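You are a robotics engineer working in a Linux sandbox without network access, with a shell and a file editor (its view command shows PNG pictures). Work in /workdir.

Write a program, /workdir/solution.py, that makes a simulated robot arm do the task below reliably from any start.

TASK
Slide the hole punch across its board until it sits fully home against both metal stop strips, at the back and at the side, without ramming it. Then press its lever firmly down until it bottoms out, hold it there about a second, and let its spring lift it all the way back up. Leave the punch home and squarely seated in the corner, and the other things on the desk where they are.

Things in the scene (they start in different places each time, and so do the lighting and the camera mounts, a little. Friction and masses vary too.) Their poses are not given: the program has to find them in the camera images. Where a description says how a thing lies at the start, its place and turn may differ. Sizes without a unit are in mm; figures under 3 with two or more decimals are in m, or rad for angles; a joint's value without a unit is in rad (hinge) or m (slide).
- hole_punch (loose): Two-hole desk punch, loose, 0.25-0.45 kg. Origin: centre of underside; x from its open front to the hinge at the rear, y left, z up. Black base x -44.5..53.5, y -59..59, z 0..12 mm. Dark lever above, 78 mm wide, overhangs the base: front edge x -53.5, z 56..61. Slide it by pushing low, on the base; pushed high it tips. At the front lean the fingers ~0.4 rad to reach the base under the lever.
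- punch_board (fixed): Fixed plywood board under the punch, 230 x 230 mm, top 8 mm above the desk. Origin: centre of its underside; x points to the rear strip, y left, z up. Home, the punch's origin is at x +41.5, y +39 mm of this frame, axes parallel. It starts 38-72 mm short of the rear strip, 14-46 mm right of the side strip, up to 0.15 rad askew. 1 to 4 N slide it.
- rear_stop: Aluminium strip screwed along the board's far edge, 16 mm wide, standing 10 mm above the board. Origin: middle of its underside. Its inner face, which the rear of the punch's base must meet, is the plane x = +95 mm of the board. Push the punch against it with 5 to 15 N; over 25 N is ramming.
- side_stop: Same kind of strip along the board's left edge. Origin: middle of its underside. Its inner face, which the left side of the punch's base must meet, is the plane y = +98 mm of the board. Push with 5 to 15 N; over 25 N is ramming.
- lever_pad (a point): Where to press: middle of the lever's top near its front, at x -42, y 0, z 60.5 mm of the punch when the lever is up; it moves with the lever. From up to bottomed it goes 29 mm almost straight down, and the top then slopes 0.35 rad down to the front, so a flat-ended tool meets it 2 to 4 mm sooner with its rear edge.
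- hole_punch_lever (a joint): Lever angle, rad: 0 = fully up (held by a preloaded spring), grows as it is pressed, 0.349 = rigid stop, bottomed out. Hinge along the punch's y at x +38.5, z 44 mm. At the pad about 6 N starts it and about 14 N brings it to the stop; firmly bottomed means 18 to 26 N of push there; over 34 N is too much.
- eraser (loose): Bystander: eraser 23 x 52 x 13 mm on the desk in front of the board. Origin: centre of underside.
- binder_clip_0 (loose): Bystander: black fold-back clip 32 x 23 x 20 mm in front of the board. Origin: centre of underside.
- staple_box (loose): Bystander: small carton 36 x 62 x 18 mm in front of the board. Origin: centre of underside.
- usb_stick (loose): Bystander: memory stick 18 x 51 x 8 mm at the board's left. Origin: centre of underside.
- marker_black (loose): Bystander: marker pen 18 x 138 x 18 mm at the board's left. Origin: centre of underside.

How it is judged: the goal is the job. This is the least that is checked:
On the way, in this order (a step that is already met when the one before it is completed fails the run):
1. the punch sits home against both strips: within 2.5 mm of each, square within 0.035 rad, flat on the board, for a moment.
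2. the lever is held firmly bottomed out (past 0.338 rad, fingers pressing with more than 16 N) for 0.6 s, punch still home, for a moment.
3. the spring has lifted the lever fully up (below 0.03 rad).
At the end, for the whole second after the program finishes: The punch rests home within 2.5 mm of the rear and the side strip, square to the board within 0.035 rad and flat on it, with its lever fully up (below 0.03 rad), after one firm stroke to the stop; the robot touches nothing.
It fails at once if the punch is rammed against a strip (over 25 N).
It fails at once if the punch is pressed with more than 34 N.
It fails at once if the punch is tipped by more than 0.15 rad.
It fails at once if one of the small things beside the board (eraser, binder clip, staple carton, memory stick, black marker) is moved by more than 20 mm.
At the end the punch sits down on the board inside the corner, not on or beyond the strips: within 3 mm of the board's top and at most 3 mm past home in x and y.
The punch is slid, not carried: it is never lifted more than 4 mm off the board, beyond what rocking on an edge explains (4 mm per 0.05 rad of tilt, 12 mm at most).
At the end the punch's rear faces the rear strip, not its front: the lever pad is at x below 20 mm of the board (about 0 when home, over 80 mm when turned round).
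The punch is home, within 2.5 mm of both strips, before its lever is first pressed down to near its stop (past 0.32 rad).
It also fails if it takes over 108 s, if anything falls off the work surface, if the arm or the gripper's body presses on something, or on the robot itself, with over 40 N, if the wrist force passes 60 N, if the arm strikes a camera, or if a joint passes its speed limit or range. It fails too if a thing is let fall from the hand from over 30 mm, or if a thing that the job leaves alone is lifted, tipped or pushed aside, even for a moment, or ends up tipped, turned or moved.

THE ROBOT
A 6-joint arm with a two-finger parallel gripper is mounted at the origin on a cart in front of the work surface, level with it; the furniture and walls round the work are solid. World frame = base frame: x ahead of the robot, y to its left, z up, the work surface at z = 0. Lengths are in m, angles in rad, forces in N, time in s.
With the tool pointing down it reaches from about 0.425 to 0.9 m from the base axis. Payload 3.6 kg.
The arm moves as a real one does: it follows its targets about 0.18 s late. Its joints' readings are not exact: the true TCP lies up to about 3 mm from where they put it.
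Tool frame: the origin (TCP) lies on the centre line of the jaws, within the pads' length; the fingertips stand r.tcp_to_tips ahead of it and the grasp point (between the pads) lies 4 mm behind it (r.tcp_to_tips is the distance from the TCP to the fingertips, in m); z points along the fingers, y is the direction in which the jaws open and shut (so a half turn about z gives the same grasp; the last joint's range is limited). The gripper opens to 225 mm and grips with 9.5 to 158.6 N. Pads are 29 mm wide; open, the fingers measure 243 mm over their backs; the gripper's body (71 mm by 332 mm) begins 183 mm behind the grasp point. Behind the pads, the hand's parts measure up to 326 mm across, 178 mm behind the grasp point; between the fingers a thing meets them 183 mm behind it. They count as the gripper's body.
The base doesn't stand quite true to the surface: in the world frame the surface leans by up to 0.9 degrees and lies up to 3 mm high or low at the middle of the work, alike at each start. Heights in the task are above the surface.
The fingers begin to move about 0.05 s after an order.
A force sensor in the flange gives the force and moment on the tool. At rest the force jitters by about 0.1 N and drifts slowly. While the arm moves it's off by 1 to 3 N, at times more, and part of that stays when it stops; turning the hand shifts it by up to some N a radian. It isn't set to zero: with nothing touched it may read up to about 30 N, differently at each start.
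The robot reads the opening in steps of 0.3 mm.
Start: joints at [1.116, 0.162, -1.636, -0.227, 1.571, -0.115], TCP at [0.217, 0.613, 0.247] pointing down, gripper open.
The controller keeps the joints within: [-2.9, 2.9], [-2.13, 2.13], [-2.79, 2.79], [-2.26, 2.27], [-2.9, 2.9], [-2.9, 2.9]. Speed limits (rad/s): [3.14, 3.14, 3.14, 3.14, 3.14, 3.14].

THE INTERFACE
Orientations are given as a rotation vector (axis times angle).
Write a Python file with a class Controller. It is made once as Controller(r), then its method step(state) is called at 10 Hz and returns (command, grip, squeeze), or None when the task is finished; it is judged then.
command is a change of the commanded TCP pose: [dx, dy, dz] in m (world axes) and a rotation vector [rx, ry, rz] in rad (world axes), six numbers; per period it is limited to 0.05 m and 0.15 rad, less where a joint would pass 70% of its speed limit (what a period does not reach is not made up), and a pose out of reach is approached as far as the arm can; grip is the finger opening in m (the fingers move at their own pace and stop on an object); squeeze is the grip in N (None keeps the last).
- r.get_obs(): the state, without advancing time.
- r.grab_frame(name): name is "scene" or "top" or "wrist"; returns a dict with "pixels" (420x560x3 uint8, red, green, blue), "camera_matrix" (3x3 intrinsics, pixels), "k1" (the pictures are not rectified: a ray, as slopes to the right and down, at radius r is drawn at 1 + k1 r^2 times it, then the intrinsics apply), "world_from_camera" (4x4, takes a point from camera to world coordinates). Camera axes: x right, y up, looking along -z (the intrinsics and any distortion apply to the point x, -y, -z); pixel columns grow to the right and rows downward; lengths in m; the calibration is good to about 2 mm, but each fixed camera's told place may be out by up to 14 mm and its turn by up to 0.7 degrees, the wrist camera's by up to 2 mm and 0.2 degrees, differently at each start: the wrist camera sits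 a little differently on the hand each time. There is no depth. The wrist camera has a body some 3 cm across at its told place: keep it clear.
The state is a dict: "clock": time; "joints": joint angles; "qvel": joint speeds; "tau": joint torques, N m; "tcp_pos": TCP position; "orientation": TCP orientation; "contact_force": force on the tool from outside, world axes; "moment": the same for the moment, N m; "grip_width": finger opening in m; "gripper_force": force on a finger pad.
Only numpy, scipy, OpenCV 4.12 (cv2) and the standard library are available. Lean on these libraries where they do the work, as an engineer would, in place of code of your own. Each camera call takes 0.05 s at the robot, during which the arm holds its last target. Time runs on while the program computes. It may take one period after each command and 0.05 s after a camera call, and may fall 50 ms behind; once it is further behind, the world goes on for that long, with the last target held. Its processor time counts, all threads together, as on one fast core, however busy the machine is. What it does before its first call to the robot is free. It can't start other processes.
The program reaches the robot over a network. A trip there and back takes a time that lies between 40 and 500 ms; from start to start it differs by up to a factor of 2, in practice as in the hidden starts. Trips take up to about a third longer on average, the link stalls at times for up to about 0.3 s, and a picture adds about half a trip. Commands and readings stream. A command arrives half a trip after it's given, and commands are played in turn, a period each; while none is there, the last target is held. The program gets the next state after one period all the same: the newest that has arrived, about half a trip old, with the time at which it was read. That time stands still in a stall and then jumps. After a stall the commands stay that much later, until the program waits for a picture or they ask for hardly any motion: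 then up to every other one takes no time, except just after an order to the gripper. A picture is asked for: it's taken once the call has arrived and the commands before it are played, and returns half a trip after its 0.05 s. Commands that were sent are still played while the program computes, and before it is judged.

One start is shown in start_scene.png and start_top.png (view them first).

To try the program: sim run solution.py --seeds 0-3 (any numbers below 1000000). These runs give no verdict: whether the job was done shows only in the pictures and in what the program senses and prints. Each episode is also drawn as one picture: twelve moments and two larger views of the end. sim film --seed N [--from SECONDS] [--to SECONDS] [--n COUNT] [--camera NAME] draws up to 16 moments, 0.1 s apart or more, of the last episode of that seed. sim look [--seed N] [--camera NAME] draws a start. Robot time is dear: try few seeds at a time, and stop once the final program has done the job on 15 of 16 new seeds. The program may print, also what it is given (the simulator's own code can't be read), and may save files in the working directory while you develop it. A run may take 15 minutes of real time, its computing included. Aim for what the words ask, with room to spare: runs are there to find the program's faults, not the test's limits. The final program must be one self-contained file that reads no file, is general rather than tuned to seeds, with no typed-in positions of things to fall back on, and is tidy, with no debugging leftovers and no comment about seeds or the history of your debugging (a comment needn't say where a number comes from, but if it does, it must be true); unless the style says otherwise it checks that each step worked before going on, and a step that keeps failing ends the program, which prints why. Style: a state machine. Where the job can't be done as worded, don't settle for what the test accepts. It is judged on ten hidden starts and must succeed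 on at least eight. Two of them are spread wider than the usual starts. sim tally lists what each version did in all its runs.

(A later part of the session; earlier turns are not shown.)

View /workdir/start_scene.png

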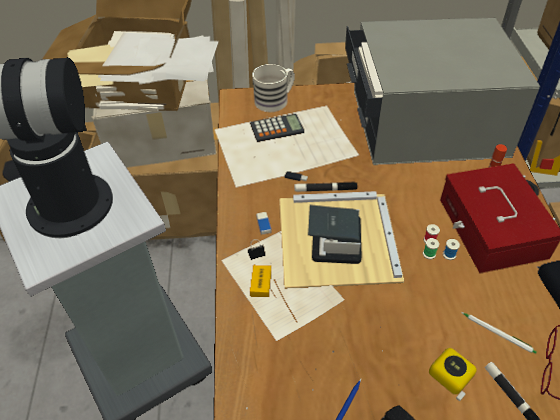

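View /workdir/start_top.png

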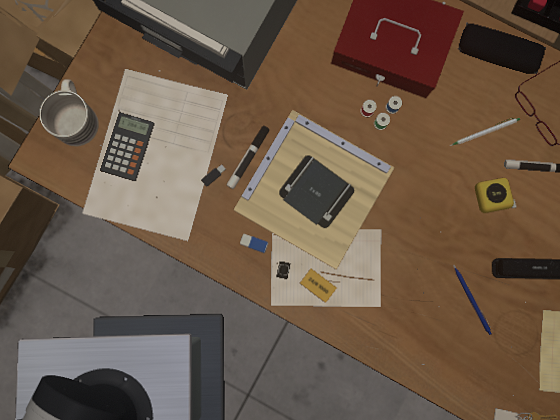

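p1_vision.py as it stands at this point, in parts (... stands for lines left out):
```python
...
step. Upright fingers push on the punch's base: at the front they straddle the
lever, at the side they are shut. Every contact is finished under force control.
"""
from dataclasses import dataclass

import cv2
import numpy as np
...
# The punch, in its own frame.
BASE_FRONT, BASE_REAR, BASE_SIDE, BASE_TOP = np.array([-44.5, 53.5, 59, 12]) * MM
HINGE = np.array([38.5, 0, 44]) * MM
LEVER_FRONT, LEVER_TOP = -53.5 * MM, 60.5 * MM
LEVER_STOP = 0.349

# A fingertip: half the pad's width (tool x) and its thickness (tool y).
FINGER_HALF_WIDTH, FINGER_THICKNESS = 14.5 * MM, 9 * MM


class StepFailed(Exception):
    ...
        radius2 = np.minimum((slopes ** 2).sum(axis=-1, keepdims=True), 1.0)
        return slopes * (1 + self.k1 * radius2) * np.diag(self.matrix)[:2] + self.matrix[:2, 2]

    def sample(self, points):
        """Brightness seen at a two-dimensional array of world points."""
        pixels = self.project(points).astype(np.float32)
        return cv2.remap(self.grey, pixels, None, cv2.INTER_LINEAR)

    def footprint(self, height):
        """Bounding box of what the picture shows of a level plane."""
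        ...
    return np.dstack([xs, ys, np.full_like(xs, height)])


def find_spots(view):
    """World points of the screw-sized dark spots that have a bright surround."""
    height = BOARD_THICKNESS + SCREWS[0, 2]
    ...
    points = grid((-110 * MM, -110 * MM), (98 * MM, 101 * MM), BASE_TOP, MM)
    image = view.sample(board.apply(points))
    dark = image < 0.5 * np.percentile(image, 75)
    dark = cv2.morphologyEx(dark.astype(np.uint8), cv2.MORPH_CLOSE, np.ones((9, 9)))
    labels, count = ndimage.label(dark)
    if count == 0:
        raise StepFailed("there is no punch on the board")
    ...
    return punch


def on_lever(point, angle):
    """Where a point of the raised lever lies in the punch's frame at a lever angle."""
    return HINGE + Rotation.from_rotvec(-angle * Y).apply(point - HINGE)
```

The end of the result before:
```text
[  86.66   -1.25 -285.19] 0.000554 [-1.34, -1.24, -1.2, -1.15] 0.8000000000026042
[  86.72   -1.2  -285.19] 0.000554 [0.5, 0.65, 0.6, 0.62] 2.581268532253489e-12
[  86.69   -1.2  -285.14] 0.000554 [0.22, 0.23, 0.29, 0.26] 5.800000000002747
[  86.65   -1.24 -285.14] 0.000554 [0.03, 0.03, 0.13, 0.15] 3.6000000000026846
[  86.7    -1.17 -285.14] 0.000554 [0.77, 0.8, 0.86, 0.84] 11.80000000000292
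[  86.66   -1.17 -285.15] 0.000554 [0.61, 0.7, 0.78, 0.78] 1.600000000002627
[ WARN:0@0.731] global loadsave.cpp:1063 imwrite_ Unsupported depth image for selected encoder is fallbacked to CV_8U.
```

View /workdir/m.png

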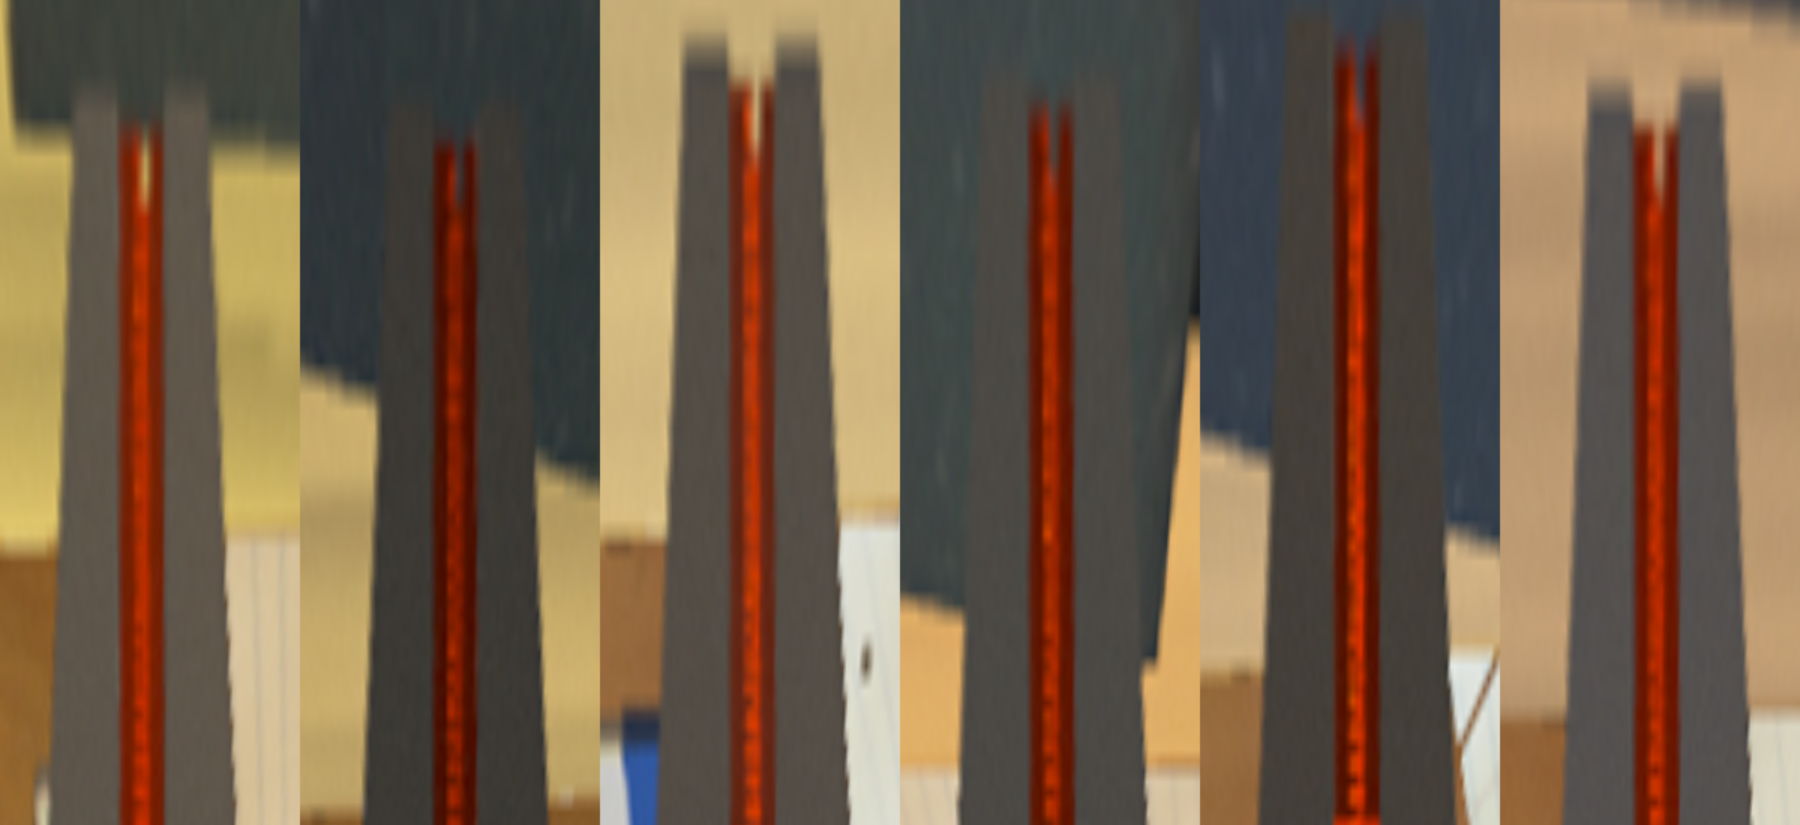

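```bash
cd /workdir; python - <<'E'
s=open('p1_vision.py').read()
s=s[:s.index('def on_lever')]
s=s.replace('''    dark = cv2.morphologyEx(dark.astype(np.uint8), cv2.MORPH_CLOSE, np.ones((9, 9)))
''','''    dark = cv2.morphologyEx(dark.astype(np.uint8), cv2.MORPH_OPEN, np.ones((5, 5)))
    dark = cv2.morphologyEx(dark, cv2.MORPH_CLOSE, np.ones((9, 9)))
''')
s=s.replace('''    def sample(self, points):
        """Brightness seen at a two-dimensional array of world points."""
        pixels = self.project(points).astype(np.float32)
        return cv2.remap(self.grey, pixels, None, cv2.INTER_LINEAR)
''','''    def sample(self, points, colour=False):
        """Brightness or colour seen at a two-dimensional array of world points."""
        pixels = self.project(points).astype(np.float32)
        return cv2.remap(self.rgb if colour else self.grey, pixels, None, cv2.INTER_LINEAR)
''')
s=s.replace('''def find_spots(view):''','''def mount_error(view, tcp):
    """How far the shut red pads are seen from where they are, as a world vector."""
    points = grid((2 * MM, -9 * MM), (24 * MM, 9 * MM), 0.0, 0.1 * MM)
    red, green, _ = np.moveaxis(view.sample(tcp.apply(points), colour=True), 2, 0)
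    pads = points[red - 2 * green > 0.15 * red + 5]
    if len(pads) < 500:
        raise StepFailed("the finger pads are not in the picture")
    left, right = np.percentile(pads[:, 1], [5, 95])
    return tcp.rot.apply([pads[:, 0].max() - PAD_END_SEEN, (left + right) / 2, 0])


def find_spots(view):''')
s=s.replace('''LEVER_FRONT, LEVER_TOP = -53.5 * MM, 60.5 * MM
LEVER_STOP = 0.349

# A fingertip: half the pad's width (tool x) and its thickness (tool y).
FINGER_HALF_WIDTH, FINGER_THICKNESS = 14.5 * MM, 9 * MM
''','''LEVER_TOP = 60.5 * MM
LEVER_STOP = 0.349

# The fingers.
FINGER_HALF_WIDTH = 14.5 * MM  # along tool x
FINGER_THICKNESS = 10.3 * MM   # along tool y, level with the base's top while pushing
PAD_END_SEEN = 15.0 * MM       # where the wrist camera sees the pads end, in the TCP's plane
STRADDLE = 86 * MM             # opening that clears the lever and still meets the base
SQUEEZE = 40.0

# Motion. Heights are those of the fingertips above the board.
PERIOD = 0.1
VIEWPOINT = np.array([-42, 20, 135]) * MM
CLEAR_HEIGHT = LEVER_TOP + 16 * MM
PUSH_HEIGHT = 5 * MM
STANDOFF = 6 * MM              # gap to the punch while the fingers come down beside it
CREEP_ZONE = 2.5 * MM          # the last stretch before a hard stop is felt, not driven
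PUSH_FORCE = 9.0               # creeping stops here; motion under way adds 1 to 3 N
PRESS_FORCE = 20.0             # likewise
PRESS_POINT = np.array([-38 * MM, 0, LEVER_TOP])  # where the fingertips' rear edge presses
HOLD_TIME = 0.7                # the arm's lag in letting go adds the rest of a second

# Supervision.
HOME_TOLERANCE = 1.3 * MM
MAX_TRIES = 3
LAST_START = 88.0              # no step is begun after this time
''')
s=s.replace("from dataclasses import dataclass\n","from collections import Counter\nfrom dataclasses import dataclass\nfrom enum import Enum, auto\n")
s+='''# ----------------------------------------------------------------- geometry

def gaps(punch):
    """Widest gap between the base and the rear strip, and the side strip."""
    skew = abs(np.sin(punch.yaw))
    return HOME - punch.pos[:2] + skew * np.array([BASE_SIDE, BASE_REAR])


def arc_shift(depth):
    """Rearward travel of the pressed point once it has gone down by depth."""
    ahead, _, above = PRESS_POINT - HINGE
    return -np.sqrt(ahead ** 2 + above ** 2 - (above - max(depth, 0.0)) ** 2) - ahead


def lever_stroke():
    """How far the pressed point goes down from lever up to lever bottomed."""
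    arm = PRESS_POINT - HINGE
    return (arm - Rotation.from_rotvec(-LEVER_STOP * Y).apply(arm))[2]


def ease(seconds):
    """Fractions of a smooth move that lasts about this long, one per period."""
    count = max(3, int(np.ceil(seconds / PERIOD)))
    return (1 - np.cos(np.pi * np.arange(1, count + 1) / count)) / 2


# ------------------------------------------------------------------- motion

class Arm:
    """The commanded pose and the newest readings. Moves are generators: one yield, one period."""

    def __init__(self):
        self.target = None
        self.sent = None
        self.opening = 0.0
        self.clock = -np.inf
        self.zero = np.zeros(3)

    def read(self, state):
        self.fresh = state["clock"] > self.clock
        self.clock = state["clock"]
        self.tcp = Pose(np.array(state["tcp_pos"]), Rotation.from_rotvec(state["orientation"]))
        self.raw_force = np.array(state["contact_force"])
        self.still = (abs(np.array(state["qvel"])).max() < 0.02
                      and abs(state["grip_width"] - self.opening) < 1.5 * MM)
        if self.target is None:
            self.target = self.sent = self.tcp

    def command(self):
        turn = (self.target.rot * self.sent.rot.inv()).as_rotvec()
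        change = np.r_[self.target.pos - self.sent.pos, turn]
        self.sent = self.target
        return change, self.opening, SQUEEZE

    @property
    def force(self):
        return self.raw_force - self.zero

    def resistance(self, direction):
        return -self.force @ direction

    def shift(self, offset):
        self.target = Pose(self.target.pos + offset, self.target.rot)

    def wait(self, seconds):
        for _ in range(round(seconds / PERIOD)):
            yield

    def settle(self):
        """Come to rest, touching nothing, and zero the force reading there."""
        yield from self.wait(0.3)
        forces = []
        for _ in range(30):
            yield
            if self.fresh:
                forces = forces + [self.raw_force] if self.still else []
            if len(forces) == 3:
                break
        else:
            raise StepFailed("the hand does not come to rest")
        self.zero = np.mean(forces, axis=0)

    def arrive(self):
        """Settle, and check that the hand is where it was sent."""
        yield from self.settle()
        miss = np.linalg.norm(self.tcp.pos - self.target.pos)
        if miss > 2.5 * MM:
            self.target = self.sent = self.tcp
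            raise StepFailed(f"the hand stopped {miss / MM:.0f} mm from its target")

    def move(self, goal, speed, max_force=np.inf):
        """Go straight to goal at a mean speed; gives False if a force cut the move short."""
        start = self.target
        turn = (goal.rot * start.rot.inv()).as_rotvec()
        seconds = max(np.linalg.norm(goal.pos - start.pos) / speed, np.linalg.norm(turn) / 0.5)
        for part in ease(seconds):
            if np.linalg.norm(self.force) > max_force:
                return False
            self.target = Pose(start.pos + part * (goal.pos - start.pos),
                               Rotation.from_rotvec(part * turn) * start.rot)
            yield
        return True

    def swing(self, goal):
        """Go to goal round the base, coming down late."""
        start = self.target
        turn = (goal.rot * start.rot.inv()).as_rotvec()
        first, last = (np.array([np.hypot(x, y), np.arctan2(y, x)])
                       for x, y, _ in (start.pos, goal.pos))
        for part in ease(abs(last[1] - first[1]) * max(first[0], last[0]) / 0.28):
            radius, angle = first + part * (last - first)
            height = start.pos[2] + part ** 3 * (goal.pos[2] - start.pos[2])
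            self.target = Pose(np.array([radius * np.cos(angle), radius * np.sin(angle), height]),
                               Rotation.from_rotvec(part * turn) * start.rot)
            yield

    def creep(self, advance, direction, force, reach):
        """Call advance(distance), ever slower, until the resistance reaches force."""
        travelled = 0.0
        while self.resistance(direction) < force:
            if travelled > reach:
                raise StepFailed("no stop was felt where one should be")
            if self.fresh:
                speed = np.interp(force - self.resistance(direction), [0, 7], [0.35 * MM, 0.9 * MM])
                advance(speed * PERIOD)
                travelled += speed * PERIOD
            yield


# ------------------------------------------------------------ state machine

class State(Enum):
    FIND_BOARD = auto()
    INSPECT = auto()
    PUSH_TO_REAR = auto()
    PUSH_TO_SIDE = auto()
    PRESS = auto()
    DONE = auto()
    GIVE_UP = auto()


class Controller:
    """Each state is a generator that moves the arm and returns the next state."""

    def __init__(self, r):
        self.robot = r
        self.arm = Arm()
        self.board = None   # in the world
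        self.punch = None   # on the board
        self.pressed = False
        self.lever_rose = False
        self.tries = Counter()
        self.problem = ""
        self.machine = self.run()

    def step(self, state):
        self.arm.read(state)
        try:
            next(self.machine)
        except StopIteration:
            return None
        return self.arm.command()

    def run(self):
        handlers = {State.FIND_BOARD: self.find_board, State.INSPECT: self.inspect,
                    State.PUSH_TO_REAR: self.push_to_rear, State.PUSH_TO_SIDE: self.push_to_side,
                    State.PRESS: self.press}
        state = State.FIND_BOARD
        while state in handlers:
            if self.tries[state] == MAX_TRIES:
                self.problem = f"{state.name} did not work in {MAX_TRIES} tries"
                break
            if self.arm.clock > LAST_START and state is not State.INSPECT:
                self.problem = f"no time is left for {state.name}"
                break
            self.tries[state] += 1
            try:
                state = yield from handlers[state]()
            except StepFailed as failure:
                print(f"{state.name} failed: {failure}")
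                if self.board is not None:
                    yield from self.rise()
                    state = State.INSPECT
        print("Done: the punch is home and was pressed once." if state is State.DONE
              else f"Giving up: {self.problem}.")

    # Poses and moves that the states share.

    def hand_at(self, tips, yaw=0.0):
        """Upright TCP pose with the fingertips at a point of the board's frame."""
        down = Rotation.from_euler("ZX", [self.board.yaw + yaw, np.pi])
        return Pose(self.board.apply(tips) + self.robot.tcp_to_tips * Z, down)

    def hand_by(self, punch, tips):
        """The same, for a point and the heading of a punch that stands on the board."""
        return self.hand_at(punch.apply(tips), punch.yaw)

    def viewpoint(self, extra_height=0.0):
        return self.hand_at(VIEWPOINT + extra_height * Z)

    def rise(self):
        """Go straight up until the fingertips clear the lever."""
        now = self.arm.target
        height = max(self.hand_at(CLEAR_HEIGHT * Z).pos[2] - now.pos[2], 0.0)
        yield from self.arm.move(Pose(now.pos + height * Z, now.rot), 0.08)

    def push(self, contact, direction, goal):
        """Slide the punch to goal, then feel it against the strip there.

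        contact is where the fingertips' centre stands, in the punch's frame, as they push.
        """
        arm = self.arm
        beside = contact - STANDOFF * direction
        yield from arm.move(self.hand_by(self.punch, beside + CLEAR_HEIGHT * Z), 0.08)
        yield from arm.arrive()
        if not (yield from arm.move(self.hand_by(self.punch, beside + PUSH_HEIGHT * Z), 0.045, 8)):
            raise StepFailed("the fingers met something on the way down")
        yield from arm.arrive()

        along = self.board.rot.apply(direction)
        short = contact - CREEP_ZONE * direction + PUSH_HEIGHT * Z
        try:
            if not (yield from arm.move(self.hand_by(goal, short), 0.018, 10)):
                raise StepFailed("the punch does not slide freely")
            yield from arm.wait(0.3)
            yield from arm.creep(lambda step: arm.shift(step * along), along, PUSH_FORCE, 8 * MM)
            yield from arm.wait(0.4)
        except StepFailed:
            yield from self.back_off(along)
            raise
        yield from self.back_off(along)
        yield from self.rise()

    def back_off(self, along):
        now = self.arm.target
        yield from self.arm.move(Pose(now.pos - 12 * MM * along, now.rot), 0.015)

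    # The states.

    def find_board(self):
        yield
        self.board = match_screws(find_spots(View(self.robot.grab_frame("top"))))
        yield from self.arm.swing(self.viewpoint())
        return State.INSPECT

    def inspect(self):
        """Measure the board and the punch from above, and choose the next step."""
        arm = self.arm
        arm.opening = 0.0
        yield from arm.move(self.viewpoint(45 * MM * (self.tries[State.INSPECT] - 1)), 0.09)
        yield from arm.arrive()
        view = View(self.robot.grab_frame("wrist"))
        yield
        view.pose.pos = view.pose.pos - mount_error(view, arm.tcp)
        self.board = measure_board(view)
        self.punch = measure_punch(view, self.board)
        self.tries[State.INSPECT] = 0

        rear_gap, side_gap = gaps(self.punch)
        print(f"{arm.clock:5.1f} s: gaps {rear_gap / MM:.1f} mm at the rear, "
              f"{side_gap / MM:.1f} mm at the side, skew {self.punch.yaw:.3f} rad")
        if rear_gap > HOME_TOLERANCE:
            return State.PUSH_TO_REAR
        if side_gap > HOME_TOLERANCE:
            return State.PUSH_TO_SIDE
        if not self.pressed:
            return State.PRESS
        if self.lever_rose:
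            return State.DONE
        self.problem = "the lever did not follow the fingers all the way up"
        return State.GIVE_UP

    def push_to_rear(self):
        """Push on the base's front, a finger on each side of the lever; this also squares it."""
        self.arm.opening = STRADDLE
        goal = Pose.planar(HOME[0], self.punch.pos[1], 0.0)
        yield from self.push((BASE_FRONT - FINGER_HALF_WIDTH) * X, X, goal)
        return State.INSPECT

    def push_to_side(self):
        """Push on the middle of the base's right side with the back of the shut fingers."""
        goal = Pose.planar(self.punch.pos[0], HOME[1], 0.0)
        contact = np.array([(BASE_FRONT + BASE_REAR) / 2, -BASE_SIDE - FINGER_THICKNESS, 0])
        yield from self.push(contact, Y, goal)
        return State.INSPECT

    def press(self):
        """Find the lever by touch, follow its arc down to the stop, hold, and let it rise."""
        arm = self.arm
        tips = PRESS_POINT - FINGER_HALF_WIDTH * X
        yield from arm.move(self.hand_by(self.punch, tips + 5 * MM * Z), 0.06)
        yield from arm.arrive()
        lowest = arm.target.pos[2] - 12 * MM
        while arm.force[2] < 3.0:
            if arm.target.pos[2] < lowest:
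                raise StepFailed("the lever was not felt")
            arm.shift(-5 * MM * PERIOD * Z)
            yield
        top = np.r_[arm.target.pos[:2], arm.tcp.pos[2]]
        rearward = (self.board * self.punch).rot.apply(X)

        def depth():
            return top[2] - arm.target.pos[2]

        def sink(step):
            arm.shift((arc_shift(depth() + step) - arc_shift(depth())) * rearward - step * Z)

        into_lever = np.sin(LEVER_STOP) * rearward - np.cos(LEVER_STOP) * Z
        for step in np.diff(ease(2.6), prepend=0) * (lever_stroke() - 1.0 * MM - depth()):
            if arm.resistance(into_lever) > PRESS_FORCE:
                break
            sink(step)
            yield
        yield from arm.wait(0.3)
        yield from arm.creep(sink, into_lever, PRESS_FORCE, 8 * MM)
        stroke = top[2] - arm.tcp.pos[2]
        self.pressed = stroke > lever_stroke() - 3 * MM
        yield from arm.wait(HOLD_TIME)
        self.lever_rose = yield from self.release(top, rearward)
        if not self.pressed:
            raise StepFailed(f"the lever stopped after only {stroke / MM:.0f} mm")
        yield from self.rise()
        return State.INSPECT

    def release(self, top, rearward):
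        """Rise along the lever's arc; gives whether the lever came up with the fingers.

        Reversing under load, joint friction leaves the hand below its target and nearer
        the base, which would drag the punch out of the corner. So the target leads
        upward and outward, and the measured drift from the arc trims the outward lead.
        """
        arm = self.arm
        start, held = arm.target, arm.tcp.pos
        stroke = top[2] - held[2]
        outward = np.r_[held[:2], 0] / np.hypot(*held[:2])
        trim, parted_at = 0.0, np.inf

        def on_arc(risen):
            return (arc_shift(stroke - risen) - arc_shift(stroke)) * rearward

        for part in np.linspace(0, 1.2, 40):
            if arm.fresh and parted_at == np.inf:
                drift = (arm.tcp.pos - held - on_arc(arm.tcp.pos[2] - held[2])) @ rearward
                trim = np.clip(trim - 0.08 * drift, -2 * MM, 2 * MM)
                if arm.force[2] < 2.0:
                    parted_at = arm.tcp.pos[2]
            lead_up, lead_out = (np.interp(part, [0, 0.06, 1], lead) * MM
                                 for lead in ([0, 4.0, 6.5], [0, 1.0, 3.3]))
            offset = ((part * stroke + lead_up) * Z + on_arc(part * stroke)
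                      + (lead_out + trim) * outward)
            arm.target = Pose(start.pos + offset, start.rot)
            yield
        return parted_at > top[2] - 2.5 * MM
'''
open('solution.py','w').write(s)
E
cat > devtail.py <<'E'


import pickle as _pk, time as _tm, sys as _sys
_Base = Controller
class _R:
    def __init__(s, r): s.r = r; s.tcp_to_tips = r.tcp_to_tips; s.fr = []
    def grab_frame(s, n):
        f = s.r.grab_frame(n); s.fr.append((n, f)); return f
class Controller(_Base):
    def __init__(s, r):
        super().__init__(_R(r)); s.log = []
    def step(s, st):
        try: out = super().step(st)
        except Exception:
            s.dump(); raise
        g = s.machine; names = []
        while g is not None and g.gi_frame is not None: names.append(g.gi_code.co_name); g = g.gi_yieldfrom
        b = s.board; p = s.punch
        s.log.append(dict(st=st, cmd=s.arm.target.pos.copy(), f=s.arm.force, tag='/'.join(names[1:]),
            b=None if b is None else (b.pos.copy(), b.rot.as_rotvec()), p=None if p is None else (p.pos.copy(), p.yaw)))
        if out is None: s.dump()
        return out
    def dump(s):
        n = 'd/r_%d.pkl' % _tm.time_ns(); _pk.dump((s.log, s.robot.fr), open(n, 'wb')); print(n)
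E
cat > an.py <<'E'
import pickle,sys,numpy as np
from scipy.spatial.transform import Rotation as Rot
from itertools import groupby
import solution as S
np.set_printoptions(suppress=True,linewidth=200,precision=1)
def load(n):
    log,fr=pickle.load(open(n,'rb'))
    for l in log:
        if l['b'] is not None:
            B=Rot.from_rotvec(l['b'][1]).inv();l['c']=B.apply(l['cmd']-l['b'][0])*1e3-[0,0,8];l['m']=B.apply(l['st']['tcp_pos']-l['b'][0])*1e3-[0,0,8];l['F']=B.apply(l['f'])
        l['t']=l['st']['clock']
    return log
if __name__=='__main__':
  if sys.argv[1]=='-v':
    for l in load(sys.argv[2]):
        if any(k in l['tag'] for k in sys.argv[3:]): print('%.1f'%l['t'],l['tag'],l['c'].round(1),l['m'].round(1),l['F'])
  else:
   for n in sys.argv[1:]:
    log=load(n);print(n,'T %.1f'%log[-1]['t'],'q3min %.2f'%min(l['st']['joints'][2] for l in log),'bz %.1f'%(log[-1]['b'][0][2]*1e3),'r %.3f'%np.hypot(*log[-1]['b'][0][:2]))
    for k,g in groupby(log,lambda l:l['tag'].split('/')[0]):
        g=list(g)
        if k.startswith('push'):
            a=0 if 'rear' in k else 1
            c=[i for i,l in enumerate(g) if 'creep' in l['tag']]
            if not c: print('  ',k,'NO CREEP');continue
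            ar=[i for i,l in enumerate(g) if 'settle' in l['tag']]
            e=(41.5-44.5-14.5) if a==0 else 39-59-S.FINGER_THICKNESS*1e3
            j=max(range(c[0],len(g)),key=lambda i:-g[i]['F'][a])
            mv=[l for i,l in enumerate(g[:ar[-1]]) if l['tag'].endswith('move') and i>ar[0]]
            print('  ',k,'dur %.1f creep %.1f'%(g[-1]['t']-g[0]['t'],len(c)/10),'err %.2f'%(g[j]['m'][a]-e),'peak',g[j]['F'],'z %.1f'%g[j]['m'][2],'slideF %.1f'%max(np.linalg.norm(l['F']) for l in g[ar[-1]:c[0]]),'descF %.1f'%max(np.linalg.norm(l['F']) for l in mv))
        if k=='press':
            c=[i for i,l in enumerate(g) if 'creep' in l['tag']];i0=next(i for i,l in enumerate(g) if l['tag']=='press' and l['f'][2]>3)
            j=max(range(i0,len(g)),key=lambda i:g[i]['F'][2]);N=np.array([l['F']@[-.342,0,.94] for l in g])
            top=g[i0]['m'];rel=[l for l in g if 'release' in l['tag'] and l['F'][2]>2]
            dev=lambda l:(l['m'][0]-top[0]-S.arc_shift((top[2]-l['m'][2])/1e3)*1e3)
            hold=[l['t'] for l in g[i0:] if l['F'][2]>17 and l['m'][2]<g[j]['m'][2]+.8]
            print('   press dur %.1f creep %.1f top %.1f stroke %.1f'%(g[-1]['t']-g[0]['t'],len(c)/10,top[2]-60.5,top[2]-g[j]['m'][2]),'N0 %.1f N %.1f'%(N[c[0]] if c else -1,N[j]),g[j]['F'],'|F| %.1f hold %.1f'%(max(np.linalg.norm(l['F']) for l in g[i0:]),hold[-1]-hold[0] if hold else 0),'dev %.1f'%dev(g[j]))
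            print('     rel dev',np.array([dev(l) for l in rel[4::4]]),'Fx',np.array([l['F'][0] for l in rel[4::4]]),'Fy',np.array([l['F'][1] for l in rel[4::4]]),'last %.1f'%(rel[-1]['m'][2]-top[2]))
E
cat > go.sh <<'E'
cat solution.py devtail.py > dev.py; sim run dev.py --seeds $1 > d/last.txt; grep -v drawn d/last.txt; python an.py $(grep -o 'd/r_[0-9]*.pkl' d/last.txt); grep drawn d/last.txt
E
bash go.sh 1-2
```

```text
seed 1: ran (55.8 s, 0.07 s of it while the program computed)
  peaks (forces smoothed over 0.04 s; joint_speed as a share of its limit): {'wrist_N': 24.12, 'joint_speed': 0.22}
  printed:
      6.2 s: gaps 62.2 mm at the rear, 33.8 mm at the side, skew -0.028 rad
     21.6 s: gaps -0.4 mm at the rear, 31.8 mm at the side, skew -0.001 rad
     36.6 s: gaps -0.2 mm at the rear, 0.1 mm at the side, skew -0.001 rad
     54.4 s: gaps -0.2 mm at the rear, 0.2 mm at the side, skew -0.000 rad
    Done: the punch is home and was pressed once.
    d/r_1799215625306358545.pkl
seed 2: ran (54.72 s)
  peaks (forces smoothed over 0.04 s; joint_speed as a share of its limit): {'wrist_N': 24.67, 'joint_speed': 0.21}
  printed:
      5.9 s: gaps 58.6 mm at the rear, 29.7 mm at the side, skew -0.133 rad
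     20.7 s: gaps -0.3 mm at the rear, 21.8 mm at the side, skew 0.001 rad
     35.4 s: gaps -0.1 mm at the rear, -0.1 mm at the side, skew 0.000 rad
     53.3 s: gaps -0.2 mm at the rear, -0.1 mm at the side, skew 0.000 rad
    Done: the punch is home and was pressed once.
    d/r_1799215625422550707.pkl
2 run
d/r_1799215625306358545.pkl T 54.4 q3min -2.54 bz 4.0 r 0.537
   push_to_rear dur 13.4 creep 3.6 err 0.12 peak [-10.7   2.5   8.9] z 5.4 slideF 3.5 descF 1.6
   push_to_side dur 12.6 creep 3.7 err -0.24 peak [-2.8 -9.7 -1.4] z 5.8 slideF 2.7 descF 2.0
   press dur 16.0 creep 5.0 top 1.0 stroke 28.4 N0 15.3 N 22.7 [-8.   7.9 21.2] |F| 24.2 hold 1.2 dev 0.5
     rel dev [0.5 0.1 0.3 0.3 0.4 0.4 0.3 0.4 0.3] Fx [-8.   3.4  1.5  0.8  0.1  0.1  0.6 -1.8 -2. ] Fy [ 7.9 -3.3 -4.3 -4.1 -4.2 -2.8  0.2 -1.8 -1.9] last -0.5
d/r_1799215625422550707.pkl T 53.3 q3min -2.36 bz 4.1 r 0.602
   push_to_rear dur 13.0 creep 3.8 err 0.27 peak [-11.4  -0.5  10.7] z 5.4 slideF 2.0 descF 1.3
   push_to_side dur 12.2 creep 3.9 err 0.41 peak [-0.2 -9.9 -1.4] z 5.8 slideF 2.1 descF 1.9
   press dur 16.1 creep 5.2 top 1.5 stroke 28.5 N0 16.0 N 20.3 [-2.1  3.4 20.8] |F| 24.4 hold 1.2 dev 0.1
     rel dev [ 0.4 -0.2 -0.1 -0.   0.   0.1  0.1  0.2  0.1] Fx [-14.1   3.7   2.4   1.1  -0.2  -1.6  -2.4  -4.   -4.9] Fy [ 4.9  1.4  0.6 -0.4 -0.3  0.  -0.4 -0.2 -0.6] last -0.3
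seed 1 drawn, picture: /workdir/pics/film_13_1.png
seed 2 drawn, picture: /workdir/pics/film_13_2.png
```

View /workdir/pics/film_13_2.png

```bash
cd /workdir; python an.py -v d/r_1799215625422550707.pkl press | sed -n '20,160p'; python an.py -v d/r_1799215625422550707.pkl push_to_rear | tail -48
```

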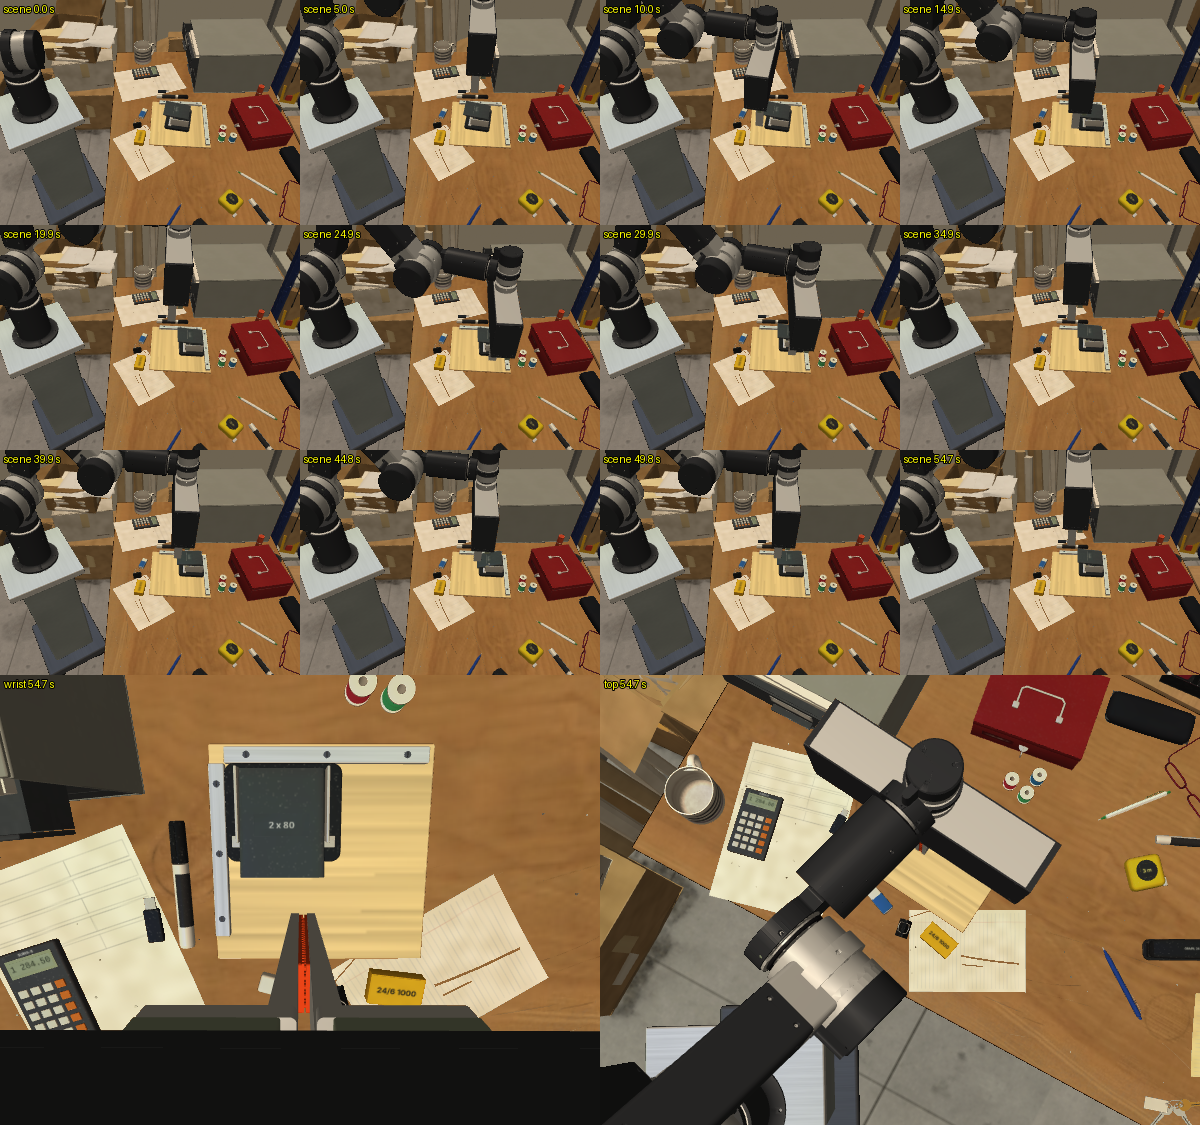

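```text
37.3 press/arrive/settle [-10.8  39.1  65.5] [-10.8  39.5  66.2] [-0.1  0.5  0.3]
37.4 press [-10.8  39.1  65. ] [-10.8  39.5  66.1] [-0.1 -0.   0.2]
37.5 press [-10.8  39.1  64.5] [-10.8  39.6  66.1] [-0.2 -0.  -0.2]
37.6 press [-10.8  39.1  64. ] [-10.8  39.6  66. ] [ 0.  -0.2  0.2]
37.7 press [-10.8  39.1  63.5] [-10.9  39.6  65.7] [-0.1 -0.   0.4]
37.8 press [-10.8  39.1  63. ] [-10.8  39.5  65.4] [0.2 0.1 0.1]
37.9 press [-10.8  39.1  62.5] [-10.8  39.6  64.9] [ 0.4 -0.1  0.2]
38.0 press [-10.9  39.1  62. ] [-10.9  39.6  64.4] [0.  0.1 0.5]
38.1 press [-10.9  39.1  61.5] [-10.8  39.6  63.9] [ 0.3 -0.3  0.2]
38.2 press [-10.9  39.1  61. ] [-10.9  39.5  63.4] [-0.1 -0.2 -0.2]
38.3 press [-10.9  39.1  60.5] [-10.9  39.5  62.9] [ 0.1 -0.6 -0. ]
38.4 press [-10.9  39.1  60. ] [-10.8  39.6  62.4] [-0.3  0.   1.2]
38.5 press [-10.9  39.1  59.9] [-10.8  39.5  62. ] [-4.5  0.2  6.4]
38.6 press [-10.9  39.1  59.6] [-10.9  39.5  61.6] [-4.9  1.3  6.6]
38.7 press [-11.   39.1  59.2] [-10.9  39.5  61.1] [-5.4  1.4  6.6]
38.8 press [-11.1  39.1  58.6] [-11.   39.5  60.7] [-5.7  1.4  7. ]
38.9 press [-11.2  39.1  57.9] [-11.1  39.5  60.4] [-5.9  1.   7.1]
39.0 press [-11.4  39.1  57. ] [-11.1  39.5  60.1] [-5.9  1.   7.2]
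39.1 press [-11.5  39.1  55.9] [-11.2  39.5  59.6] [-5.8  1.   7.3]
39.2 press [-11.7  39.1  54.8] [-11.3  39.5  59. ] [-6.3  0.9  7.2]
39.3 press [-11.8  39.1  53.5] [-11.4  39.5  58.2] [-6.7  0.6  7.7]
39.4 press [-11.9  39.1  52.2] [-11.5  39.6  57.4] [-6.5  0.3  8.9]
39.5 press [-12.   39.1  50.8] [-11.6  39.6  56.3] [-7.   0.5  9. ]
39.6 press [-12.1  39.1  49.4] [-11.7  39.5  55.2] [-7.3  0.9  9. ]
39.7 press [-12.2  39.1  47.9] [-11.9  39.5  54. ] [-7.   0.6  9.5]
39.8 press [-12.2  39.1  46.5] [-12.   39.5  52.6] [-7.6  1.   9.9]
39.9 press [-12.2  39.1  45.1] [-12.1  39.6  51.2] [-8.  1. 10.]
40.0 press [-12.2  39.   43.7] [-12.2  39.6  49.8] [-8.5  0.7 10.7]
40.1 press [-12.2  39.   42.3] [-12.2  39.5  48.4] [-8.5  0.5 11.3]
40.2 press [-12.1  39.   41.1] [-12.3  39.6  47. ] [-8.5  0.7 11.1]
40.3 press [-12.1  39.   39.9] [-12.3  39.6  45.5] [-8.6  1.1 11.7]
40.4 press [-12.   39.   38.9] [-12.3  39.5  44.2] [-8.6  1.5 11.6]
40.5 press [-11.9  39.   38. ] [-12.2  39.6  42.9] [-9.5  1.4 11.9]
40.6 press [-11.8  39.   37.3] [-12.2  39.5  41.7] [-9.4  1.6 12.3]
40.7 press [-11.8  39.   36.7] [-12.1  39.6  40.7] [-9.6  2.3 12.9]
40.8 press [-11.7  39.   36.2] [-12.1  39.5  39.8] [-9.8  2.4 12.9]
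40.9 press [-11.7  39.   36. ] [-12.   39.5  38.9] [-9.5  2.8 12.9]
41.0 press [-11.7  39.   35.9] [-11.9  39.5  38.2] [-9.7  3.  12.7]
41.1 press/wait [-11.7  39.   35.9] [-11.8  39.5  37.6] [-9.6  2.8 12.9]
41.2 press/wait [-11.7  39.   35.9] [-11.8  39.5  37.1] [-9.8  2.8 13.2]
41.3 press/wait [-11.7  39.   35.9] [-11.8  39.5  36.9] [-9.6  3.1 13.5]
41.4 press/creep [-11.7  39.   35.8] [-11.8  39.5  36.8] [-9.8  3.2 13.5]
41.5 press/creep [-11.7  39.   35.7] [-11.7  39.5  36.7] [-9.9  3.2 13.1]
41.6 press/creep [-11.6  39.   35.7] [-11.8  39.5  36.7] [-9.7  3.2 13.2]
41.7 press/creep [-11.6  39.   35.6] [-11.7  39.5  36.7] [-9.9  3.1 13.3]
41.8 press/creep [-11.6  39.   35.5] [-11.8  39.5  36.6] [-10.1   3.   13.2]
41.9 press/creep [-11.6  39.   35.5] [-11.7  39.5  36.6] [-10.1   3.1  13.2]
42.0 press/creep [-11.6  39.   35.4] [-11.7  39.5  36.5] [-10.    3.4  13.2]
42.1 press/creep [-11.6  39.   35.3] [-11.7  39.5  36.4] [-10.1   3.4  13.4]
42.2 press/creep [-11.6  39.   35.3] [-11.7  39.5  36.4] [-10.    3.5  13.3]
42.3 press/creep [-11.6  39.   35.2] [-11.7  39.5  36.3] [-9.9  3.2 13.5]
42.4 press/creep [-11.6  39.   35.1] [-11.7  39.5  36.2] [-10.    3.3  13.5]
42.5 press/creep [-11.6  39.   35.1] [-11.7  39.4  36.2] [-10.1   3.3  13.6]
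42.6 press/creep [-11.6  39.   35. ] [-11.7  39.5  36.1] [-10.1   3.2  13.7]
42.7 press/creep [-11.6  39.   35. ] [-11.7  39.5  36. ] [-10.    3.2  13.8]
42.8 press/creep [-11.5  39.   34.9] [-11.7  39.5  35.9] [-9.9  3.5 13.6]
42.9 press/creep [-11.5  39.   34.8] [-11.6  39.5  35.9] [-10.    3.3  13.6]
43.0 press/creep [-11.5  39.   34.8] [-11.6  39.5  35.9] [-10.    3.4  13.8]
43.1 press/creep [-11.5  39.   34.7] [-11.7  39.5  35.8] [-10.2   3.1  13.8]
43.2 press/creep [-11.5  39.   34.6] [-11.6  39.4  35.7] [-10.    3.3  13.9]
43.3 press/creep [-11.5  39.   34.6] [-11.6  39.5  35.6] [-10.1   3.6  13.7]
43.4 press/creep [-11.5  39.   34.5] [-11.6  39.5  35.6] [-10.2   3.4  13.5]
43.5 press/creep [-11.5  39.   34.4] [-11.6  39.5  35.5] [-10.    3.6  13.9]
43.6 press/creep [-11.5  39.   34.4] [-11.6  39.5  35.4] [-10.1   3.5  13.9]
43.7 press/creep [-11.5  39.   34.3] [-11.6  39.4  35.4] [-9.9  3.5 13.7]
43.8 press/creep [-11.5  39.   34.3] [-11.6  39.5  35.4] [-10.    3.5  13.8]
43.9 press/creep [-11.4  39.   34.2] [-11.6  39.5  35.3] [-10.2   3.6  13.9]
44.0 press/creep [-11.4  39.   34.1] [-11.6  39.5  35.2] [-9.8  3.7 13.8]
44.1 press/creep [-11.4  39.   34.1] [-11.6  39.5  35.1] [-10.1   3.8  13.8]
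44.2 press/creep [-11.4  39.   34. ] [-11.6  39.5  35.1] [-9.9  3.9 13.8]
44.3 press/creep [-11.4  39.   33.9] [-11.6  39.5  35. ] [-10.2   3.8  13.8]
44.4 press/creep [-11.4  39.   33.9] [-11.5  39.5  34.9] [-10.1   3.9  13.7]
44.5 press/creep [-11.4  39.   33.8] [-11.5  39.5  34.9] [-10.2   3.8  13.8]
44.6 press/creep [-11.4  39.   33.7] [-11.5  39.5  34.8] [-10.1   3.9  13.8]
44.7 press/creep [-11.4  39.   33.7] [-11.5  39.4  34.7] [-10.3   3.9  13.6]
44.8 press/creep [-11.4  39.   33.6] [-11.5  39.4  34.7] [-10.1   4.   13.8]
44.9 press/creep [-11.4  39.   33.6] [-11.5  39.4  34.6] [-10.3   4.1  14. ]
45.0 press/creep [-11.3  39.   33.5] [-11.5  39.4  34.6] [-10.3   3.9  14. ]
45.1 press/creep [-11.3  39.   33.4] [-11.5  39.4  34.5] [-10.3   4.   13.9]
45.2 press/creep [-11.3  39.   33.4] [-11.5  39.4  34.4] [-10.2   3.9  14. ]
45.3 press/creep [-11.3  39.   33.3] [-11.4  39.4  34.4] [-10.4   3.9  14. ]
45.4 press/creep [-11.3  39.   33.3] [-11.4  39.5  34.3] [-10.4   4.1  14. ]
45.5 press/creep [-11.3  39.   33.2] [-11.4  39.4  34.3] [-10.4   4.1  13.8]
45.6 press/creep [-11.3  39.   33.1] [-11.4  39.4  34.2] [-10.2   4.1  14.1]
45.7 press/creep [-11.3  39.   33.1] [-11.4  39.5  34.1] [-10.3   4.   13.9]
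45.8 press/creep [-11.3  39.   33. ] [-11.4  39.4  34.1] [-10.2   4.2  13.8]
45.9 press/creep [-11.3  39.   32.9] [-11.4  39.5  34. ] [-10.2   4.1  13.8]
46.0 press/creep [-11.2  39.   32.9] [-11.4  39.4  34. ] [-10.3   4.1  14.2]
46.1 press/creep [-11.2  39.   32.8] [-11.4  39.5  33.9] [-10.3   4.1  14.2]
46.2 press/creep [-11.2  39.   32.8] [-11.4  39.4  33.8] [-10.2   4.2  14.1]
46.3 press/creep [-11.2  39.   32.7] [-11.4  39.4  33.8] [-10.8   4.4  14.8]
46.4 press/creep [-11.2  39.   32.7] [-11.3  39.4  33.7] [-11.4   4.4  15.8]
46.5 press/creep [-11.2  39.   32.6] [-11.3  39.4  33.7] [-12.1   4.6  16.7]
46.6 press/wait [-11.2  39.   32.6] [-11.4  39.4  33.6] [-12.6   4.7  17.4]
46.7 press/wait [-11.2  39.   32.6] [-11.3  39.4  33.6] [-13.4   4.7  18.2]
46.8 press/wait [-11.2  39.   32.6] [-11.3  39.4  33.6] [-13.8   4.8  18.7]
46.9 press/wait [-11.2  39.   32.6] [-11.3  39.4  33.6] [-14.    4.8  18.9]
47.0 press/wait [-11.2  39.   32.6] [-11.3  39.4  33.6] [-14.1   4.9  19.2]
47.1 press/wait [-11.2  39.   32.6] [-11.3  39.4  33.6] [-14.1   5.   19.1]
47.2 press/wait [-11.2  39.   32.6] [-11.3  39.4  33.6] [-14.3   4.9  19.2]
47.3 press/release [-11.2  39.   32.6] [-11.3  39.4  33.6] [-14.    4.8  19.1]
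47.4 press/release [-10.8  39.   35.5] [-11.3  39.4  33.6] [-14.1   4.9  18.9]
47.5 press/release [-10.4  39.   38.4] [-11.3  39.4  33.6] [-14.    5.   19.1]
47.6 press/release [-10.5  39.   39.3] [-11.3  39.4  33.6] [-14.1   5.   19.3]
47.7 press/release [-10.5  39.   40.3] [-11.3  39.4  33.6] [-14.1   4.9  19.3]
47.8 press/release [-10.5  39.   41.2] [-11.6  39.5  33.5] [-2.1  3.4 20.8]
47.9 press/release [-10.4  39.   42.2] [-12.   39.5  34.2] [ 3.3  1.9 14.3]
48.0 press/release [-10.4  39.   43.2] [-12.1  39.5  35.2] [ 3.6  1.7 13.7]
48.1 press/release [-10.3  39.   44.1] [-12.2  39.5  36.1] [ 3.7  1.4 13.3]
48.2 press/release [-10.3  39.   45.1] [-12.2  39.5  37.1] [ 3.2  1.  12.9]
48.3 press/release [-10.2  39.   46. ] [-12.3  39.5  37.9] [ 3.   0.7 12.4]
48.4 press/release [-10.1  39.   47. ] [-12.4  39.6  38.8] [ 2.8  0.9 12.1]
48.5 press/release [-10.   39.   47.9] [-12.4  39.6  39.6] [ 2.4  0.6 11.7]
48.6 press/release [-9.9 39.  48.9] [-12.5  39.6  40.5] [ 2.5  0.2 11.5]
48.7 press/release [-9.8 39.  49.9] [-12.5  39.6  41.3] [ 1.5  0.  10.7]
48.8 press/release [-9.7 39.  50.8] [-12.5  39.6  42.1] [ 1.4  0.1 10.4]
48.9 press/release [-9.5 39.  51.8] [-12.5  39.6  43. ] [ 1.1 -0.4 10.4]
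49.0 press/release [-9.4 39.  52.7] [-12.5  39.6  43.8] [ 0.6  0.1 10.1]
49.1 press/release [-9.3 39.  53.7] [-12.5  39.6  44.7] [ 0.2 -0.4  9.7]
49.2 press/release [-9.1 39.  54.6] [-12.5  39.6  45.5] [0.1 0.1 9.5]
49.3 press/release [-9.  39.  55.6] [-12.5  39.6  46.4] [-0.2 -0.3  9.1]
49.4 press/release [-8.8 39.  56.5] [-12.5  39.6  47.2] [-0.3 -0.2  8.7]
49.5 press/release [-8.6 39.  57.5] [-12.4  39.6  48.1] [-0.4 -0.5  8. ]
49.6 press/release [-8.4 39.  58.5] [-12.4  39.6  48.9] [-0.4 -0.2  9. ]
49.7 press/release [-8.2 39.  59.4] [-12.3  39.6  49.8] [-1.6  0.   8.1]
49.8 press/release [-8.  39.  60.4] [-12.3  39.6  50.6] [-1.9 -0.1  7.9]
49.9 press/release [-7.8 39.  61.3] [-12.2  39.6  51.5] [-1.9 -0.   7.7]
50.0 press/release [-7.6 39.  62.3] [-12.1  39.6  52.3] [-1.9 -0.3  7.8]
50.1 press/release [-7.4 39.  63.2] [-12.1  39.6  53.1] [-2.4 -0.4  7.1]
50.2 press/release [-7.1 39.  64.2] [-12.   39.6  54. ] [-2.5  0.   6.9]
50.3 press/release [-6.9 39.1 65.2] [-11.9  39.6  54.8] [-3.3 -0.3  7.1]
50.4 press/release [-6.6 39.1 66.1] [-11.7  39.6  55.7] [-3.9 -0.4  6.9]
50.5 press/release [-6.3 39.1 67.1] [-11.6  39.5  56.6] [-4.  -0.2  6.6]
50.6 press/release [-6.2 39.1 68. ] [-11.5  39.5  57.4] [-4.5 -0.5  6.5]
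50.7 press/release [-6.2 39.1 68.9] [-11.4  39.5  58.2] [-4.8 -0.8  6. ]
50.8 press/release [-6.1 39.1 69.7] [-11.3  39.6  59. ] [-5.3 -0.6  5.3]
50.9 press/release [-6.1 39.1 70.6] [-11.1  39.6  59.9] [-4.9 -0.6  4.9]
51.0 press/release [-6.1 39.1 71.5] [-11.   39.6  60.7] [-4.4 -0.9  4.7]
51.1 press/release [-6.1 39.1 72.4] [-10.8  39.6  61.7] [-3.9 -0.6  4.5]
51.2 press/release [-6.  39.1 73.2] [-10.7  39.6  62.6] [-0.2  0.1 -1.5]
51.3 press/rise/move [-6.  39.1 74. ] [-9.9 39.5 64.9] [-0.6 -0.1 -1.6]
14.2 push_to_rear/push/creep [-18.9  16.5   5. ] [-19.3  16.7   5.5] [-1.   0.   0.3]
14.3 push_to_rear/push/creep [-18.8  16.5   5. ] [-19.2  16.7   5.5] [-0.9  0.1  0.3]
14.4 push_to_rear/push/creep [-18.7  16.5   5. ] [-19.1  16.7   5.5] [-0.9  0.1  0.4]
14.5 push_to_rear/push/creep [-18.6  16.5   5. ] [-19.   16.7   5.5] [-1.1  0.   0.4]
14.6 push_to_rear/push/creep [-18.5  16.5   5. ] [-18.9  16.7   5.5] [-1.1  0.2  0.3]
14.7 push_to_rear/push/creep [-18.4  16.5   5. ] [-18.8  16.7   5.5] [-0.8  0.2  0.4]
14.8 push_to_rear/push/creep [-18.4  16.5   5. ] [-18.8  16.7   5.5] [-1.   0.1  0.2]
14.9 push_to_rear/push/creep [-18.3  16.5   5. ] [-18.6  16.7   5.5] [-1.1  0.1  0.1]
15.0 push_to_rear/push/creep [-18.2  16.5   5. ] [-18.6  16.7   5.5] [-1.1  0.   0.4]
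15.1 push_to_rear/push/creep [-18.1  16.5   5. ] [-18.4  16.7   5.5] [-1.2  0.   0.3]
15.2 push_to_rear/push/creep [-18.   16.5   5. ] [-18.4  16.7   5.5] [-1.2  0.3  0.3]
15.3 push_to_rear/push/creep [-17.9  16.5   5. ] [-18.3  16.7   5.5] [-1.3  0.1  0.5]
15.4 push_to_rear/push/creep [-17.8  16.5   5. ] [-18.2  16.7   5.5] [-1.2  0.3  0.3]
15.5 push_to_rear/push/creep [-17.7  16.5   5. ] [-18.1  16.7   5.5] [-1.   0.1  0.7]
15.6 push_to_rear/push/creep [-17.6  16.5   5. ] [-18.   16.7   5.5] [-1.1  0.2  0.6]
15.7 push_to_rear/push/creep [-17.5  16.5   5. ] [-18.   16.7   5.5] [-1.   0.3  0.6]
15.8 push_to_rear/push/creep [-17.5  16.5   5. ] [-17.9  16.7   5.5] [-1.2  0.3  0.6]
15.9 push_to_rear/push/creep [-17.4  16.5   5. ] [-17.7  16.7   5.5] [-1.1  0.3  0.4]
16.0 push_to_rear/push/creep [-17.3  16.5   5. ] [-17.7  16.7   5.5] [-1.1  0.3  0.5]
16.1 push_to_rear/push/creep [-17.2  16.5   5. ] [-17.6  16.7   5.5] [-1.4  0.2  0.7]
16.2 push_to_rear/push/creep [-17.1  16.5   5. ] [-17.5  16.7   5.5] [-1.1  0.1  0.6]
16.3 push_to_rear/push/creep [-17.   16.5   5. ] [-17.4  16.7   5.5] [-1.4  0.3  0.7]
16.4 push_to_rear/push/creep [-16.9  16.5   5. ] [-17.4  16.7   5.5] [-3.  -0.1  2.4]
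16.5 push_to_rear/push/creep [-16.9  16.5   5. ] [-17.3  16.8   5.5] [-4.3 -0.2  3.6]
16.6 push_to_rear/push/creep [-16.8  16.5   5. ] [-17.3  16.7   5.5] [-6.  -0.3  5.3]
16.7 push_to_rear/push/creep [-16.7  16.5   5. ] [-17.3  16.7   5.4] [-7.4 -0.5  6.4]
16.8 push_to_rear/push/creep [-16.7  16.5   5. ] [-17.3  16.7   5.4] [-8.5 -0.6  8. ]
16.9 push_to_rear/push/wait [-16.7  16.5   5. ] [-17.3  16.7   5.4] [-9.4 -0.6  9. ]
17.0 push_to_rear/push/wait [-16.7  16.5   5. ] [-17.3  16.7   5.4] [-10.4  -0.4   9.8]
17.1 push_to_rear/push/wait [-16.7  16.5   5. ] [-17.3  16.7   5.4] [-11.2  -0.4  10.6]
17.2 push_to_rear/push/wait [-16.7  16.5   5. ] [-17.2  16.7   5.4] [-11.4  -0.6  10.7]
17.3 push_to_rear/push/back_off/move [-17.2  16.5   5. ] [-17.3  16.7   5.4] [-11.4  -0.7  10.9]
17.4 push_to_rear/push/back_off/move [-18.5  16.5   5. ] [-17.2  16.7   5.4] [-11.4  -0.5  10.7]
17.5 push_to_rear/push/back_off/move [-20.4  16.5   5. ] [-17.3  16.7   5.4] [-11.4  -0.3  10.8]
17.6 push_to_rear/push/back_off/move [-22.7  16.5   5. ] [-17.2  16.7   5.4] [-11.3  -0.6  11. ]
17.7 push_to_rear/push/back_off/move [-25.   16.5   5. ] [-17.3  16.7   5.4] [-11.4  -0.5  10.7]
17.8 push_to_rear/push/back_off/move [-26.9  16.5   5. ] [-17.3  16.7   5.4] [-11.4  -0.6  10.9]
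17.9 push_to_rear/push/back_off/move [-28.2  16.5   5. ] [-19.2  17.1   4.1] [ 1.3 -0.4 -1.1]
18.0 push_to_rear/push/back_off/move [-28.7  16.5   5. ] [-22.9  17.8   3.2] [ 0.   0.2 -0.4]
18.1 push_to_rear/push/rise/move [-28.7  16.5   7.2] [-25.1  18.3   3.8] [ 0.5  0.1 -0.1]
18.2 push_to_rear/push/rise/move [-28.7  16.5  13.4] [-26.9  18.6   4.5] [ 1.   0.6 -0.3]
18.3 push_to_rear/push/rise/move [-28.7  16.5  22.9] [-28.   18.2   5.1] [ 0.3  0.5 -0.7]
18.4 push_to_rear/push/rise/move [-28.6  16.6  34.6] [-27.5  17.4   7.2] [ 1.3 -0.1 -1.4]
18.5 push_to_rear/push/rise/move [-28.6  16.6  47. ] [-28.5  17.2  10.7] [ 1.3  0.6 -1.2]
18.6 push_to_rear/push/rise/move [-28.5  16.7  58.6] [-32.2  17.7  15.2] [-1.   0.9 -3.2]
18.7 push_to_rear/push/rise/move [-28.5  16.7  68.2] [-31.5  17.4  25.2] [ 1.   0.6 -0.6]
18.8 push_to_rear/push/rise/move [-28.5  16.7  74.4] [-31.1  17.4  36.6] [ 0.5  1.5 -0.6]
18.9 push_to_rear/push/rise/move [-28.5  16.7  76.5] [-30.9  17.4  48.2] [ 0.8  0.2 -1.5]
```

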